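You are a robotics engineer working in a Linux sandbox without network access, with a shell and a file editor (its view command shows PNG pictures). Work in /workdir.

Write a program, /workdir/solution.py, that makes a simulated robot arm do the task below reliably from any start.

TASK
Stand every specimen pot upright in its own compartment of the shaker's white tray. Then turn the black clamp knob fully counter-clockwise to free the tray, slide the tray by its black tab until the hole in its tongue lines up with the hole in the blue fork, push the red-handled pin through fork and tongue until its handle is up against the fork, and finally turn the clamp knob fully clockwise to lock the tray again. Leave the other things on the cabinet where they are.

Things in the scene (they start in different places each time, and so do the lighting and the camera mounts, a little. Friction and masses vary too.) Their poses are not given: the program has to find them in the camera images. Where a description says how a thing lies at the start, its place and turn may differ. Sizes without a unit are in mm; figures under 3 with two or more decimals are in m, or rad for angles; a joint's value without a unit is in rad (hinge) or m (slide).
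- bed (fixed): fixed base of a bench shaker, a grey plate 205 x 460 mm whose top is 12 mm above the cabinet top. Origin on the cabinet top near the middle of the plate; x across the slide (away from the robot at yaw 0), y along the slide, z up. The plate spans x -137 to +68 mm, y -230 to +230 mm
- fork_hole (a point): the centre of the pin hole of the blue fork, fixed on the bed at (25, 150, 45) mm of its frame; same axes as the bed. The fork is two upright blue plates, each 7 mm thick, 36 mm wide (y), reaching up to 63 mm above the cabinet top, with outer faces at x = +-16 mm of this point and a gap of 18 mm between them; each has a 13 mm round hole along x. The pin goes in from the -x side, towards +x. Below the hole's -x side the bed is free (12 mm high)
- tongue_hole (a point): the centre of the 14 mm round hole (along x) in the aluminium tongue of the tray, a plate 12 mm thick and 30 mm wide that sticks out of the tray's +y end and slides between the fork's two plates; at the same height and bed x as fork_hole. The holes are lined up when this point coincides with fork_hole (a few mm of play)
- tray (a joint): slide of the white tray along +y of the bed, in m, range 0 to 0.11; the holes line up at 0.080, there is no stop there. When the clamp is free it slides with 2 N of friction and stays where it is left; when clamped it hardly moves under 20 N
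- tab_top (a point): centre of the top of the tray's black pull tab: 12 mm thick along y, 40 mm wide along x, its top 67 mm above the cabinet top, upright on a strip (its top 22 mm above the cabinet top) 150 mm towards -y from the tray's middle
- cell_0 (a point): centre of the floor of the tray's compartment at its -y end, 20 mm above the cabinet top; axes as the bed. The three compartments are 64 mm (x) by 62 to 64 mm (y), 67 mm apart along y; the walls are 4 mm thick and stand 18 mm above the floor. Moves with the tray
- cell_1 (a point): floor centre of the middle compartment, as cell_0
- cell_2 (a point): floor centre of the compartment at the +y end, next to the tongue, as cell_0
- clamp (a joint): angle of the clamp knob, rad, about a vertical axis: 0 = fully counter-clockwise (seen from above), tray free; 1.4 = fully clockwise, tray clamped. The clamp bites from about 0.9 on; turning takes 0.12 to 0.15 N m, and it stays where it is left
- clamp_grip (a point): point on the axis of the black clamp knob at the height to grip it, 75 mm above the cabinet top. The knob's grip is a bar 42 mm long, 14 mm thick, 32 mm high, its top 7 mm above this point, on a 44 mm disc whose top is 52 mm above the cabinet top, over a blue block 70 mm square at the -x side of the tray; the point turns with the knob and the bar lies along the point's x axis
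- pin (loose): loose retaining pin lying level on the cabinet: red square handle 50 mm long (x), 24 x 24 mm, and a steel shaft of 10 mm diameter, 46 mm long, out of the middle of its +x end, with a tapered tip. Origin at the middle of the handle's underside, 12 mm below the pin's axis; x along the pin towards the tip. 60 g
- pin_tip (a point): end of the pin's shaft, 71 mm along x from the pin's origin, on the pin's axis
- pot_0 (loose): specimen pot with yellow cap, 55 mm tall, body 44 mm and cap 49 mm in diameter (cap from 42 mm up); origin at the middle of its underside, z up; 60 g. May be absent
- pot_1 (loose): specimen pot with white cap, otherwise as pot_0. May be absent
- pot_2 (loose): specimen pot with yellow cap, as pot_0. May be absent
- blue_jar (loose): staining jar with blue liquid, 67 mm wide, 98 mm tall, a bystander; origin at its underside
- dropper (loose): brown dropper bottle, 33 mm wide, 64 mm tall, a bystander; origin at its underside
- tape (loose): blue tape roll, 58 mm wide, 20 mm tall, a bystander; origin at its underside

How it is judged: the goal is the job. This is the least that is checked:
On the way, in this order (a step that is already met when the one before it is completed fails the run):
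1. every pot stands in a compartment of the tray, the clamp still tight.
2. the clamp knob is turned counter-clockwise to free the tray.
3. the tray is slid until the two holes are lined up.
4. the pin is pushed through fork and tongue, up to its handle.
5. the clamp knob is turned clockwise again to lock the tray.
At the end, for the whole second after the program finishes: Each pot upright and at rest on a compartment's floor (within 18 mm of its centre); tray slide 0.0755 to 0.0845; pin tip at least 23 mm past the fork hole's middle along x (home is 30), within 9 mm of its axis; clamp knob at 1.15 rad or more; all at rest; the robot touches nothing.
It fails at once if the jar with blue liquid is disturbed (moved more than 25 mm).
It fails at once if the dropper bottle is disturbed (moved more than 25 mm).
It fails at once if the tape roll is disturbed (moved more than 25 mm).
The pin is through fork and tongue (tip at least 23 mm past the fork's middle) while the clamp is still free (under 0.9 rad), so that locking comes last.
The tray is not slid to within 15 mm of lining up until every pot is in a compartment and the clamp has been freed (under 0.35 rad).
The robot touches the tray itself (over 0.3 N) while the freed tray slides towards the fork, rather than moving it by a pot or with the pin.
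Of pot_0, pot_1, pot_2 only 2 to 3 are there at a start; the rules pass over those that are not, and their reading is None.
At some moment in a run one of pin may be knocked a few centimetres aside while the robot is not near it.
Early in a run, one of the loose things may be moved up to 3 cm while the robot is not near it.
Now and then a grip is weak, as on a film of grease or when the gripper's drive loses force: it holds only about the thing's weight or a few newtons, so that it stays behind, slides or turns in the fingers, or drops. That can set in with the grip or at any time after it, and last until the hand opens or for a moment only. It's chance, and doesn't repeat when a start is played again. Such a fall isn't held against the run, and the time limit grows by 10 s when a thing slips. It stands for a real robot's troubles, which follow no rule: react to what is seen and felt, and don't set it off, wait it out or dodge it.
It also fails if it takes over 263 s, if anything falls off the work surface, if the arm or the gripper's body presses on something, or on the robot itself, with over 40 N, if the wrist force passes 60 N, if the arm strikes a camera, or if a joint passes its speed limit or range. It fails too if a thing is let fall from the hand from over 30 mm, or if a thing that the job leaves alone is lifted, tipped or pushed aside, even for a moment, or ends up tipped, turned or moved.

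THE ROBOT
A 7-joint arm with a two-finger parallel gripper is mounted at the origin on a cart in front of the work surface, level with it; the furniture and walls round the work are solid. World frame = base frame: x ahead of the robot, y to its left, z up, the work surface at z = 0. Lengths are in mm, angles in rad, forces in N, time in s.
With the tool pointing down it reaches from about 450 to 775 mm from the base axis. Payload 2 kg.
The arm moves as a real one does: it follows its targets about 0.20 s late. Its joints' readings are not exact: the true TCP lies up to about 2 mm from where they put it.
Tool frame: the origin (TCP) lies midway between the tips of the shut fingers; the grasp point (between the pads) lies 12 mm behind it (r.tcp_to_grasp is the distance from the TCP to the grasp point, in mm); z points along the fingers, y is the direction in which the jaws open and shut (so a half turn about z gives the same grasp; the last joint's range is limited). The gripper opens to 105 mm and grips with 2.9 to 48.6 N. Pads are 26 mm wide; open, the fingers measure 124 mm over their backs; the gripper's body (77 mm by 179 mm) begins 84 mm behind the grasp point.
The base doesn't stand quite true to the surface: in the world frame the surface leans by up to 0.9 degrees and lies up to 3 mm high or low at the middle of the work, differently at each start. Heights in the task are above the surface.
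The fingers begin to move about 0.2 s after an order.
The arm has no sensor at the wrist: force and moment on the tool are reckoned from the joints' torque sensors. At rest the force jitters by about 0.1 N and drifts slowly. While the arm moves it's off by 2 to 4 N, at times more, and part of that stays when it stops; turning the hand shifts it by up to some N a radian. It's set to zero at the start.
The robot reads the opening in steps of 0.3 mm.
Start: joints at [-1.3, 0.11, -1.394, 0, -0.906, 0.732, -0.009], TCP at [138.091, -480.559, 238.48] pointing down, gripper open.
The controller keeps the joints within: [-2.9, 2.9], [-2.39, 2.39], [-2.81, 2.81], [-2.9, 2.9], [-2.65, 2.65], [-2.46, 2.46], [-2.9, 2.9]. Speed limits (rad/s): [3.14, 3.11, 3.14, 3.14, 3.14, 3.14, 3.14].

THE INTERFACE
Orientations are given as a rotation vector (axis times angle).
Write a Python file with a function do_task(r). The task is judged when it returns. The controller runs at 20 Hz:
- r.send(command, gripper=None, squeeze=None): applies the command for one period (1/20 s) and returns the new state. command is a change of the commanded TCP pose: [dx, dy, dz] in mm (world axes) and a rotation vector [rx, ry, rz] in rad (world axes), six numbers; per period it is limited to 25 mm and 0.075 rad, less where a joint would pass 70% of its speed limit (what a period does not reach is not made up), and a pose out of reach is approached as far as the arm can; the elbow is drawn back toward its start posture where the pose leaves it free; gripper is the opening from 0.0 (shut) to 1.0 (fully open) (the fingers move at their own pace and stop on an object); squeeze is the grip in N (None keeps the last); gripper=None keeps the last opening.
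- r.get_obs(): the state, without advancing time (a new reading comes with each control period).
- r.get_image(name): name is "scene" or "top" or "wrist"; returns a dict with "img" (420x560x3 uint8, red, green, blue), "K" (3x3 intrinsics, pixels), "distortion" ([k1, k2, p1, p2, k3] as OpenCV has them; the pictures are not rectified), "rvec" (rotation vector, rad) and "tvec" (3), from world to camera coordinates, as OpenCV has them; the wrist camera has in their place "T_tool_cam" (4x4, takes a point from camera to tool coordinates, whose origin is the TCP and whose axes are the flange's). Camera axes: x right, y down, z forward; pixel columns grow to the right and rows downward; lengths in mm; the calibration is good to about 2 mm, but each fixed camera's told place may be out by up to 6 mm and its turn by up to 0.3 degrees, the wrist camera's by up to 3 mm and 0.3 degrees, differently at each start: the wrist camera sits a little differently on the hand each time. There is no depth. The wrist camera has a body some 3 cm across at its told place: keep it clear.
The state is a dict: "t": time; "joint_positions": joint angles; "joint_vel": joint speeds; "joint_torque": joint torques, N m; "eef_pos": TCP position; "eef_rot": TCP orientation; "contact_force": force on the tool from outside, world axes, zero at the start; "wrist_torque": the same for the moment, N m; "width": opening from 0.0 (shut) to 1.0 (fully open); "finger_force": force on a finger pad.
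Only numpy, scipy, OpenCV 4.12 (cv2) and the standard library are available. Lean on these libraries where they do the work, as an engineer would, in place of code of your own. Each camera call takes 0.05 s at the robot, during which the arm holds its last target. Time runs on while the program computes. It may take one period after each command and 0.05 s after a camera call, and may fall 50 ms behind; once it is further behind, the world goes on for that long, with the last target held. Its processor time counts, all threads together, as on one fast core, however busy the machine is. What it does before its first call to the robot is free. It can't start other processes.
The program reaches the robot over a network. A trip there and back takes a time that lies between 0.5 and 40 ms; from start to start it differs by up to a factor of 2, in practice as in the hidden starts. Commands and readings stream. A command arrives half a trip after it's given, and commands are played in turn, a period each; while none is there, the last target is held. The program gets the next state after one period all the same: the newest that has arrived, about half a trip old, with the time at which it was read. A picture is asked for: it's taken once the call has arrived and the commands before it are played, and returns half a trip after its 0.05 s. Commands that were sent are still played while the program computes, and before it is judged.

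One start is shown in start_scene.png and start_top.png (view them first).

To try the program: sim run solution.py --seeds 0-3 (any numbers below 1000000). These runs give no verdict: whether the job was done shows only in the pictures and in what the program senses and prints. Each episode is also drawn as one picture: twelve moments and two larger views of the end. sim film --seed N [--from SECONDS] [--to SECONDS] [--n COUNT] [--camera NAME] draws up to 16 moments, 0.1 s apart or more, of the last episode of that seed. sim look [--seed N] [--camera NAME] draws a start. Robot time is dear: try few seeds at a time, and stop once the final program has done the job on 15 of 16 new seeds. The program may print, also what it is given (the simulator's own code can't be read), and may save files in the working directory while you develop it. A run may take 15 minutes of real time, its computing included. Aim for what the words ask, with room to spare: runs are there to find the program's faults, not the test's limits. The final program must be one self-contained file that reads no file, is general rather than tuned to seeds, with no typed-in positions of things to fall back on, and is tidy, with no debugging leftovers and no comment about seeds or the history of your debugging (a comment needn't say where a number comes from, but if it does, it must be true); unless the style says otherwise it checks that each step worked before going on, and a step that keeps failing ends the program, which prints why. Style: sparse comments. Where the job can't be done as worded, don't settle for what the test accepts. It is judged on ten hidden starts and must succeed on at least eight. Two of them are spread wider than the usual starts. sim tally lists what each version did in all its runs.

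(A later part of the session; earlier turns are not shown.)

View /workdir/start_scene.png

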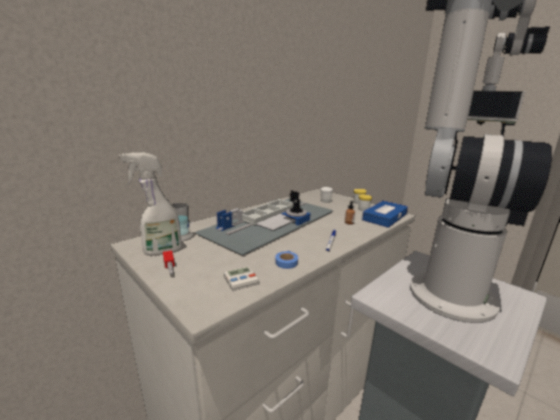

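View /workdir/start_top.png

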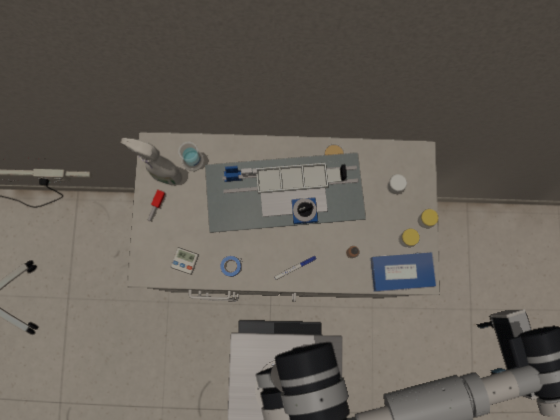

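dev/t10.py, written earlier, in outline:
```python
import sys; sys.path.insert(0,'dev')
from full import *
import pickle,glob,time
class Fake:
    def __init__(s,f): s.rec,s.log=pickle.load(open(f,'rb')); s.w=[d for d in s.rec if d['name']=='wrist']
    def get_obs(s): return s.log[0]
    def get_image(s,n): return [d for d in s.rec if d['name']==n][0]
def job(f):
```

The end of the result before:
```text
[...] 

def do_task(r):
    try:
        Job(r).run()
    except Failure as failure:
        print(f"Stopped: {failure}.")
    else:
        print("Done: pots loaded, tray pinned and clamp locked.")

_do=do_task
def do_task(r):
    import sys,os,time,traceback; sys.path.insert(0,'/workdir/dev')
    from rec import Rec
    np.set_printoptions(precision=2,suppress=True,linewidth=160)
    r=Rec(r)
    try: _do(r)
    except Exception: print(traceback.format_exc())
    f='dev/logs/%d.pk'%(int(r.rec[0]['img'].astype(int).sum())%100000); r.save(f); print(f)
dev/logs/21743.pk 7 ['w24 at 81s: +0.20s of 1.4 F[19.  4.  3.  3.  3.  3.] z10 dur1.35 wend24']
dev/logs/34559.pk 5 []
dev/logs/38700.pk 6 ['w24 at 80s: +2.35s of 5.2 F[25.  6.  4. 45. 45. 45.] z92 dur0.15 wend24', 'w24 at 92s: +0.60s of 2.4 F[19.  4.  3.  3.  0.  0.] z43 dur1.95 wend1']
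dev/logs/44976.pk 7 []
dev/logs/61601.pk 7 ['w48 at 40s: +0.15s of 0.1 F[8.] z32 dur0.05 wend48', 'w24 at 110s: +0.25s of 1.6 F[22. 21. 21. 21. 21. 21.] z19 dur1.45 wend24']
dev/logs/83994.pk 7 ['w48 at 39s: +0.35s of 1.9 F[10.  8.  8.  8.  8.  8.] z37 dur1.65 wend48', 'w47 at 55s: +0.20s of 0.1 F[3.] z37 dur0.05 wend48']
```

```bash
cd /workdir && cat > dev/t14.py <<'E'
from t10 import *
import os
fs=sorted(glob.glob('dev/st/*.pk'))+sorted(glob.glob('dev/logs/[0-9]*.pk'))
for f in fs:
    d=pickle.load(open(f,'rb'))
    if 'logs' in f: shots=[x for x in d[0] if x['name']=='top'][:2]
    else:
        shots=[d['top']] if isinstance(d,dict) else [x for x in d[0] if x['name']=='top'][:1]
    for s in shots:
        top=View(s); plan=Plan(top,flat(570,0),22,*WORK_AREA,2)
        r,g,b=plan.log.transpose(2,0,1); red=r-np.maximum(g,b)
        sm=ndimage.minimum_filter(red,7); i=np.unravel_index(sm.argmax(),sm.shape); far=np.linalg.norm(plan.grid()-plan.xy(i),axis=-1)>50
        tr,tg,tb=plan.tint()
        print(f[-9:],'pin %.2f other %.2f'%(sm.max(),(sm*far).max()),np.exp(plan.log[i]).round()-8,[len(largest_blob(red>t))*4 for t in (.45,.6,.75)], 'bg %.2f'%np.median(red))
E
python3 dev/t14.py
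```

```bash
cd /workdir && cat > dev/t15.py <<'E'
from t10 import *
ims=[]
for f in sys.argv[1:]:
    r,j,V=job(f)
    row=[]
    for d in r.w[:5]:
        v=View(d,pose(d['o']['eef_pos'],d['o']['eef_rot'])); v.calibrate(j.arm.camera_error)
        im=cv2.resize(v.img[:200,:,::-1].astype(np.uint8),None,fx=2,fy=2,interpolation=cv2.INTER_CUBIC)
        for u in v.project(placed(j.bed,shaker_edges(j.slide))[:,:3]):
            if np.abs(u).max()<2000: cv2.circle(im,tuple((2*u+.5).round().astype(int)),1,(0,0,255),-1)
        row.append(im)
    cv2.imwrite('dev/m.png',np.vstack([row[0],row[1],row[2],row[4]]))
E
python3 dev/t15.py dev/logs/61601.pk
```

```text
v/st/0.pk pin 1.24 other 0.20 [165.  41.  35.] [1384, 1284, 1196] bg 0.07
v/st/1.pk pin 1.38 other 0.22 [166.  33.  27.] [1304, 1216, 1136] bg 0.09
/st/10.pk pin 0.98 other 0.25 [159.  53.  46.] [1232, 1096, 964] bg 0.09
/st/11.pk pin 1.36 other 0.21 [151.  32.  28.] [1264, 1204, 1076] bg 0.07
/st/12.pk pin 1.16 other 0.16 [167.  45.  39.] [1240, 1148, 1060] bg 0.06
/st/13.pk pin 1.02 other 0.18 [164.  52.  45.] [1292, 1192, 1056] bg 0.06
/st/14.pk pin 1.43 other 0.22 [170.  34.  28.] [1340, 1244, 1176] bg 0.09
/st/15.pk pin 0.78 other 0.11 [161.  68.  58.] [1108, 960, 632] bg 0.01
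/st/16.pk pin 1.25 other 0.20 [163.  39.  32.] [1304, 1216, 1108] bg 0.05
/st/17.pk pin 0.95 other 0.16 [149.  51.  42.] [1268, 1152, 1004] bg 0.11
/st/18.pk pin 1.34 other 0.21 [148.  32.  26.] [1296, 1192, 1124] bg 0.08
/st/19.pk pin 0.87 other 0.21 [151.  52.  44.] [1124, 1004, 892] bg 0.08
v/st/2.pk pin 1.09 other 0.28 [164.  46.  39.] [1308, 1192, 1108] bg 0.07
/st/20.pk pin 1.40 other 0.22 [134.  25.  21.] [1352, 1272, 1176] bg 0.08
/st/21.pk pin 0.84 other 0.18 [167.  62.  55.] [1136, 1048, 912] bg 0.06
/st/22.pk pin 1.13 other 0.24 [162.  47.  38.] [1236, 1152, 1044] bg 0.03
/st/23.pk pin 1.49 other 0.30 [137.  24.  20.] [1352, 1232, 1164] bg 0.10
/st/24.pk pin 0.96 other 0.15 [150.  51.  45.] [1196, 1072, 952] bg 0.01
/st/25.pk pin 0.91 other 0.22 [131.  45.  39.] [1256, 1108, 940] bg 0.08
/st/26.pk pin 1.11 other 0.18 [160.  44.  39.] [1252, 1148, 1060] bg 0.05
/st/27.pk pin 1.32 other 0.30 [158.  33.  28.] [1236, 1152, 1056] bg 0.07
/st/28.pk pin 1.32 other 0.20 [171.  37.  33.] [1320, 1236, 1156] bg 0.04
/st/29.pk pin 1.41 other 0.27 [169.  34.  28.] [1260, 1192, 1112] bg 0.09
v/st/3.pk pin 1.23 other 0.20 [159.  40.  34.] [1296, 1172, 1080] bg 0.07
/st/30.pk pin 1.03 other 0.20 [149.  42.  37.] [1184, 1068, 980] bg 0.06
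/st/31.pk pin 0.98 other 0.20 [172.  54.  45.] [1236, 1124, 1032] bg 0.06
/st/32.pk pin 1.24 other 0.25 [142.  33.  28.] [1220, 1160, 1064] bg -0.01
/st/33.pk pin 1.37 other 0.19 [158.  34.  30.] [1296, 1212, 1132] bg 0.04
/st/34.pk pin 0.83 other 0.14 [158.  62.  51.] [1196, 1056, 892] bg 0.08
/st/35.pk pin 0.88 other 0.18 [155.  57.  48.] [1204, 1040, 892] bg 0.07
/st/36.pk pin 1.05 other 0.14 [157.  48.  41.] [1248, 1144, 1044] bg 0.05
/st/37.pk pin 1.09 other 0.23 [152.  44.  37.] [1296, 1204, 1112] bg 0.06
/st/38.pk pin 1.13 other 0.09 [150.  43.  37.] [1256, 1120, 1000] bg 0.05
/st/39.pk pin 1.15 other 0.15 [160.  44.  37.] [1216, 1112, 1036] bg 0.06
v/st/4.pk pin 1.15 other 0.15 [159.  43.  36.] [1200, 1104, 1024] bg 0.01
/st/40.pk pin 0.86 other 0.17 [167.  64.  55.] [1160, 1048, 916] bg 0.06
/st/41.pk pin 1.18 other 0.20 [174.  48.  42.] [1320, 1216, 1136] bg 0.08
/st/42.pk pin 0.77 other 0.10 [155.  65.  57.] [1192, 1020, 676] bg 0.05
/st/43.pk pin 1.26 other 0.26 [159.  36.  29.] [1240, 1112, 1040] bg 0.08
/st/44.pk pin 1.47 other 0.31 [101.  16.  13.] [1352, 1240, 1164] bg 0.09
/st/45.pk pin 1.46 other 0.21 [146.  27.  22.] [1304, 1180, 1112] bg 0.08
/st/46.pk pin 1.29 other 0.24 [150.  34.  29.] [1244, 1168, 1124] bg 0.06
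/st/47.pk pin 1.20 other 0.26 [152.  39.  34.] [1228, 1148, 1072] bg 0.05
v/st/5.pk pin 1.15 other 0.26 [158.  42.  34.] [1248, 1148, 1076] bg 0.02
v/st/6.pk pin 0.90 other 0.11 [141.  51.  46.] [1228, 1084, 972] bg 0.03
v/st/7.pk pin 1.17 other 0.20 [148.  38.  32.] [1236, 1148, 1056] bg 0.07
v/st/8.pk pin 1.07 other 0.26 [160.  47.  38.] [1168, 1060, 980] bg 0.03
v/st/9.pk pin 1.30 other 0.22 [106.  19.  16.] [1280, 1196, 1092] bg 0.07
/21743.pk pin 0.86 other 0.17 [167.  64.  55.] [1160, 1048, 916] bg 0.06
/21743.pk pin 0.85 other 0.17 [173.  65.  57.] [1140, 1028, 880] bg 0.06
/34559.pk pin 0.77 other 0.10 [155.  65.  57.] [1192, 1020, 676] bg 0.05
/34559.pk pin 0.72 other 0.08 [163.  71.  64.] [1124, 964, 292] bg 0.05
/38700.pk pin 1.46 other 0.21 [146.  27.  22.] [1304, 1180, 1112] bg 0.08
/38700.pk pin 1.42 other 0.25 [99. 17. 15.] [1260, 1172, 1096] bg 0.08
/44976.pk pin 1.26 other 0.26 [159.  36.  29.] [1240, 1112, 1040] bg 0.08
/44976.pk pin 1.15 other 0.21 [168.  44.  35.] [1204, 1104, 1020] bg 0.08
/61601.pk pin 1.18 other 0.20 [174.  48.  42.] [1320, 1216, 1136] bg 0.08
/61601.pk pin 1.19 other 0.20 [175.  48.  41.] [1320, 1216, 1140] bg 0.08
/83994.pk pin 1.47 other 0.31 [101.  16.  13.] [1352, 1240, 1164] bg 0.09
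/83994.pk pin 1.47 other 0.33 [148.  27.  22.] [1312, 1248, 1132] bg 0.09
```

```text
label 327.4 73.5 shifts [ 0.   0.   1.5 -3.   4.5  0.   3.   1.5  3.   3. ] [ 1.12 -1.58  1.11 -1.57  4.02 -0.38  3.03  2.61  3.03  2.61]
survey [ 2.02  1.82 -0.11] [0.17 0.37 0.05] 43.65585916560199 [-0.97  1.54  2.19] [-0.07 -0.02  0.18 -0.   -0.03] [0.45 0.87 0.75 0.77 0.57]
   t 1.44
```

View /workdir/dev/m.png

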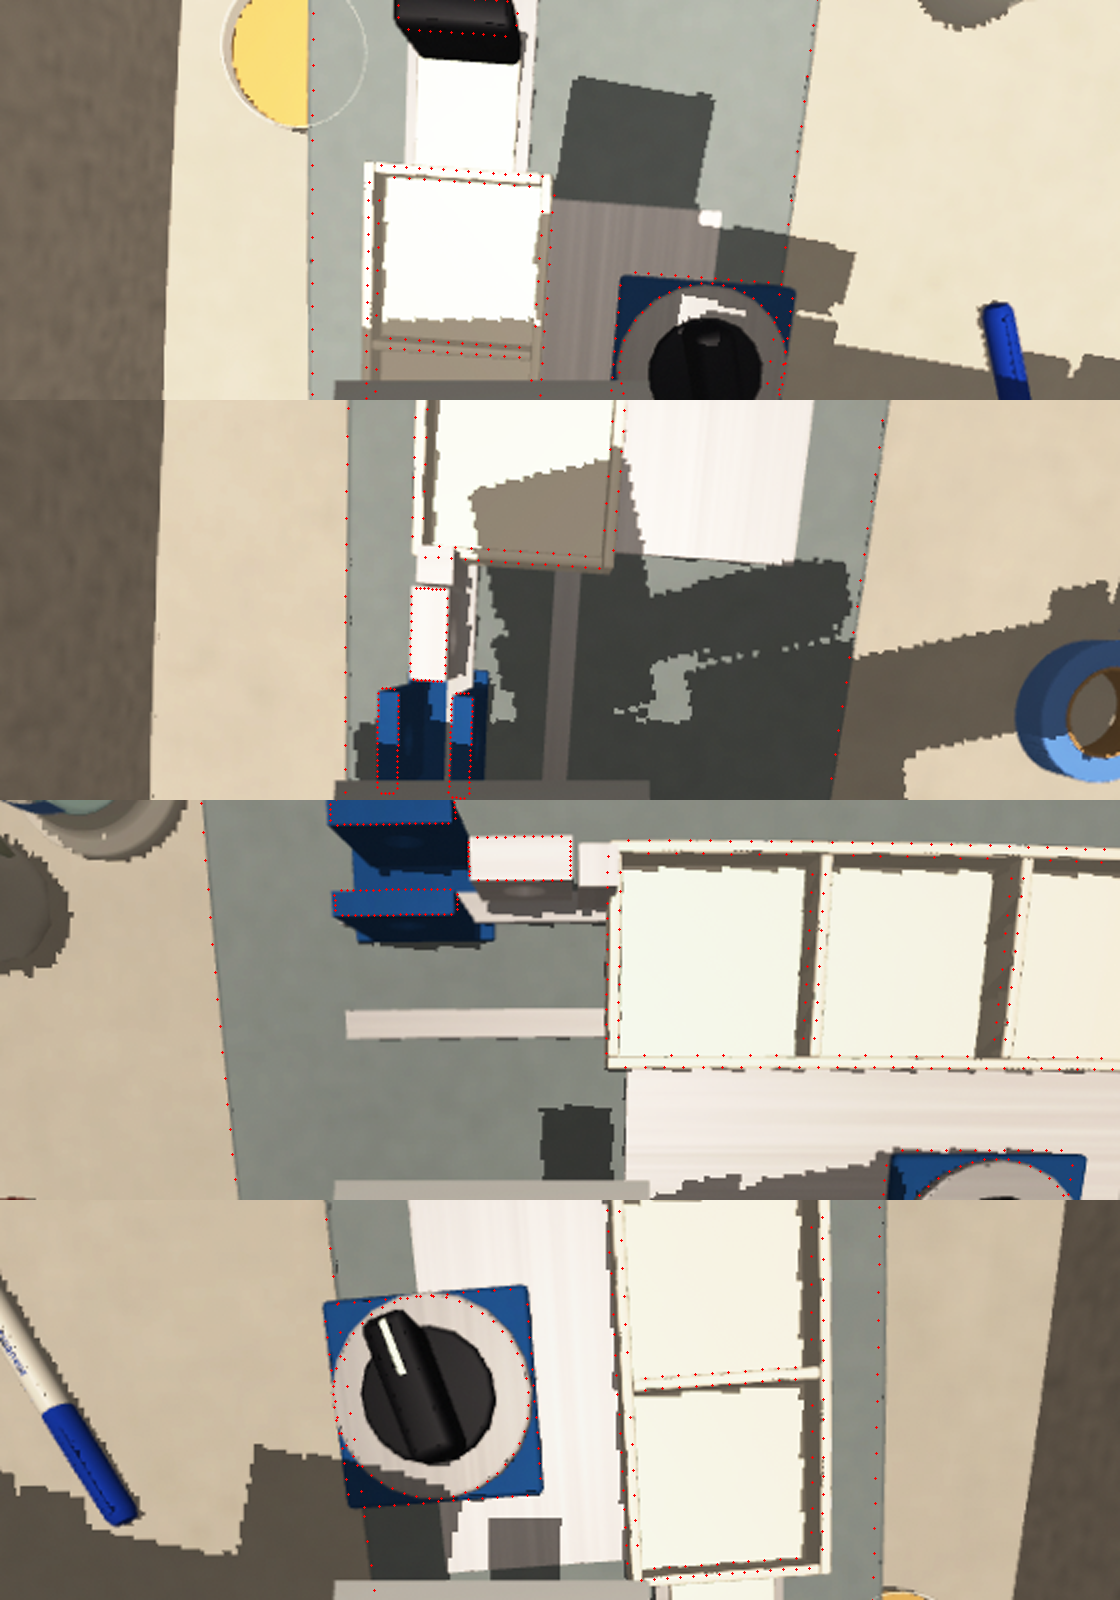

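```bash
cd /workdir && cat > dev/t16.py <<'E'
from t10 import *
import full,io,contextlib
orig=full.fit
for f in sorted(glob.glob('dev/logs/[0-9]*.pk'))+['dev/old/63630.pk','dev/old/35806.pk']:
    print(f)
    for R in [(5,4,3,2,1.5),(6,6,5,5,4,4,3,3,2,2,1.5,1.5),(8,8,6,6,4,4,3,2,1.5)]:
        def fit2(views,outline,start,spread,reaches,*a):
            return orig(views,outline,start,spread,R if len(views)==5 else reaches,*a)
        full.fit=fit2
        b=io.StringIO()
        with contextlib.redirect_stdout(b): job(f)
        print('  ',' '.join(b.getvalue().split('\n')[1:]))
E
python3 dev/t16.py | cut -c1-200
```

```text
dev/logs/21743.pk
   survey [-2.74  0.78  1.08] [-0.21  1.17  0.53] 47.350386345273954 [ 1.4   0.78 -1.64] [ 0.01  0.09 -0.08 -0.05 -0.04] [0.83 0.96 0.87 0.97 0.89]    t 1.64 
   survey [-2.72  0.78  1.05] [-0.2   1.18  0.53] 47.320928655823685 [ 1.41  0.81 -1.69] [ 0.01  0.09 -0.06 -0.06 -0.04] [0.84 0.97 0.86 0.97 0.9 ]    t 3.01 
   survey [-2.72  0.77  1.07] [-0.21  1.18  0.53] 47.32567253222145 [ 1.4   0.8  -1.67] [ 0.01  0.09 -0.06 -0.06 -0.04] [0.83 0.97 0.86 0.97 0.9 ]    t 2.47 
dev/logs/34559.pk
   survey [-1.1   1.26  2.23] [0.54 0.54 0.03] 4.703585064081659 [0.76 0.45 1.03] [-0.09 -0.02 -0.06 -0.05 -0.02] [0.95 0.95 0.92 1.   0.96]    t 1.58 
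   survey [-1.13  1.25  2.33] [0.5  0.55 0.03] 4.670662468233054 [0.79 0.45 1.07] [-0.09 -0.03 -0.07 -0.03 -0.02] [0.96 0.96 0.93 1.   0.95]    t 2.9 
   survey [-1.13  1.25  2.34] [0.5  0.55 0.03] 4.664655599993239 [0.79 0.45 1.07] [-0.09 -0.03 -0.07 -0.03 -0.02] [0.96 0.96 0.92 1.   0.95]    t 2.42 
dev/logs/38700.pk
   survey [ 0.46 -0.38  2.28] [-0.    0.59  0.2 ] 25.524240630016124 [-0.48 -0.17 -1.02] [ 0.01 -0.05 -0.13 -0.06 -0.02] [0.87 0.93 0.91 0.91 0.89]    t 1.52 
   survey [ 0.4  -0.38  2.1 ] [0.01 0.7  0.22] 25.52719024124853 [-0.47 -0.28 -0.78] [-0.   -0.05 -0.14 -0.06 -0.04] [0.89 0.92 0.91 0.96 0.89]    t 3.09 
   survey [ 0.44 -0.38  2.24] [-0.    0.63  0.2 ] 25.524579983168934 [-0.46 -0.2  -0.96] [ 0.01 -0.06 -0.14 -0.06 -0.03] [0.88 0.93 0.91 0.89 0.89]    t 2.39 
dev/logs/44976.pk
   survey [1.74 2.6  2.12] [ 0.24  0.08 -0.33] 29.401949942972166 [-0.67  3.02  1.92] [-0.   -0.03 -0.19 -0.08 -0.04] [0.74 0.89 0.76 0.96 0.78]    t 1.51 
   survey [1.16 2.23 3.37] [-0.25  0.26 -0.43] 29.283373850859697 [-0.63  2.5   2.2 ] [-0.11 -0.02 -0.29 -0.05 -0.02] [0.94 0.93 0.89 0.98 0.93]    t 3.06 
   survey [1.17 2.23 3.36] [-0.25  0.27 -0.44] 29.27178205750262 [-0.65  2.51  2.17] [-0.11 -0.02 -0.28 -0.05 -0.03] [0.93 0.93 0.88 0.98 0.94]    t 2.52 
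dev/logs/61601.pk
   survey [ 2.02  1.82 -0.11] [0.17 0.37 0.05] 43.65585916560199 [-0.97  1.54  2.19] [-0.07 -0.02  0.18 -0.   -0.03] [0.45 0.87 0.75 0.77 0.57]    t 1.68 
   survey [2.47 1.76 2.68] [-0.8   0.49  0.41] 42.45246209790897 [-0.32  1.52  2.87] [-0.   -0.09 -0.18 -0.08 -0.03] [0.81 0.93 0.92 0.96 0.88]    t 3.13 
   survey [2.48 1.76 2.65] [-0.79  0.49  0.4 ] 42.481492710206695 [-0.33  1.54  2.88] [ 0.   -0.09 -0.17 -0.08 -0.03] [0.8  0.93 0.91 0.96 0.88]    t 2.47 
dev/logs/83994.pk
   survey [-0.91 -1.37  0.59] [-0.59  0.05 -0.26] 8.098628540096362 [1.2  0.12 2.32] [ 0.12  0.02 -0.14 -0.05 -0.  ] [0.95 0.92 0.91 0.99 0.92]    t 1.51 
   survey [-1.05 -1.37  0.43] [-0.6   0.22 -0.24] 8.140023760579437 [ 1.44 -0.08  2.7 ] [ 0.09 -0.03 -0.18 -0.05 -0.01] [0.9  0.91 0.92 0.97 0.89]    t 2.91 
   survey [-1.07 -1.38  0.45] [-0.61  0.23 -0.25] 8.152643560679481 [ 1.43 -0.1   2.71] [ 0.09 -0.03 -0.17 -0.05 -0.02] [0.9  0.91 0.91 0.97 0.89]    t 2.29 
dev/old/63630.pk
   survey [ 0.82  2.21 -1.28] [-0.22  1.13  0.45] 35.74109258294415 [-1.64  0.6   1.63] [-0.1  -0.04 -0.15 -0.07 -0.04] [0.84 0.98 0.94 0.98 0.93]    t 1.62 
   survey [ 0.82  2.22 -1.29] [-0.22  1.13  0.45] 35.735953929351936 [-1.63  0.6   1.63] [-0.1  -0.04 -0.15 -0.07 -0.04] [0.84 0.98 0.94 0.98 0.93]    t 2.86 
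   survey [ 0.81  2.21 -1.28] [-0.23  1.14  0.45] 35.719235902075944 [-1.64  0.59  1.63] [-0.11 -0.04 -0.15 -0.07 -0.04] [0.83 0.98 0.94 0.98 0.93]    t 2.45 
dev/old/35806.pk
   survey [-2.48  4.42  0.23] [0.74 0.04 0.21] 28.119727999970486 [1.61 2.82 0.34] [-0.19  0.1  -0.1  -0.06 -0.01] [0.9  0.89 0.91 0.94 0.94]    t 1.71 
   survey [-2.48  4.42  0.23] [0.74 0.04 0.21] 28.115300826204603 [1.61 2.82 0.35] [-0.19  0.1  -0.1  -0.05 -0.01] [0.9  0.89 0.91 0.94 0.95]    t 2.97 
   survey [-2.48  4.42  0.23] [0.74 0.04 0.21] 28.11540673637134 [1.62 2.82 0.35] [-0.19  0.1  -0.1  -0.05 -0.01] [0.9  0.89 0.91 0.94 0.94]    t 2.17
```

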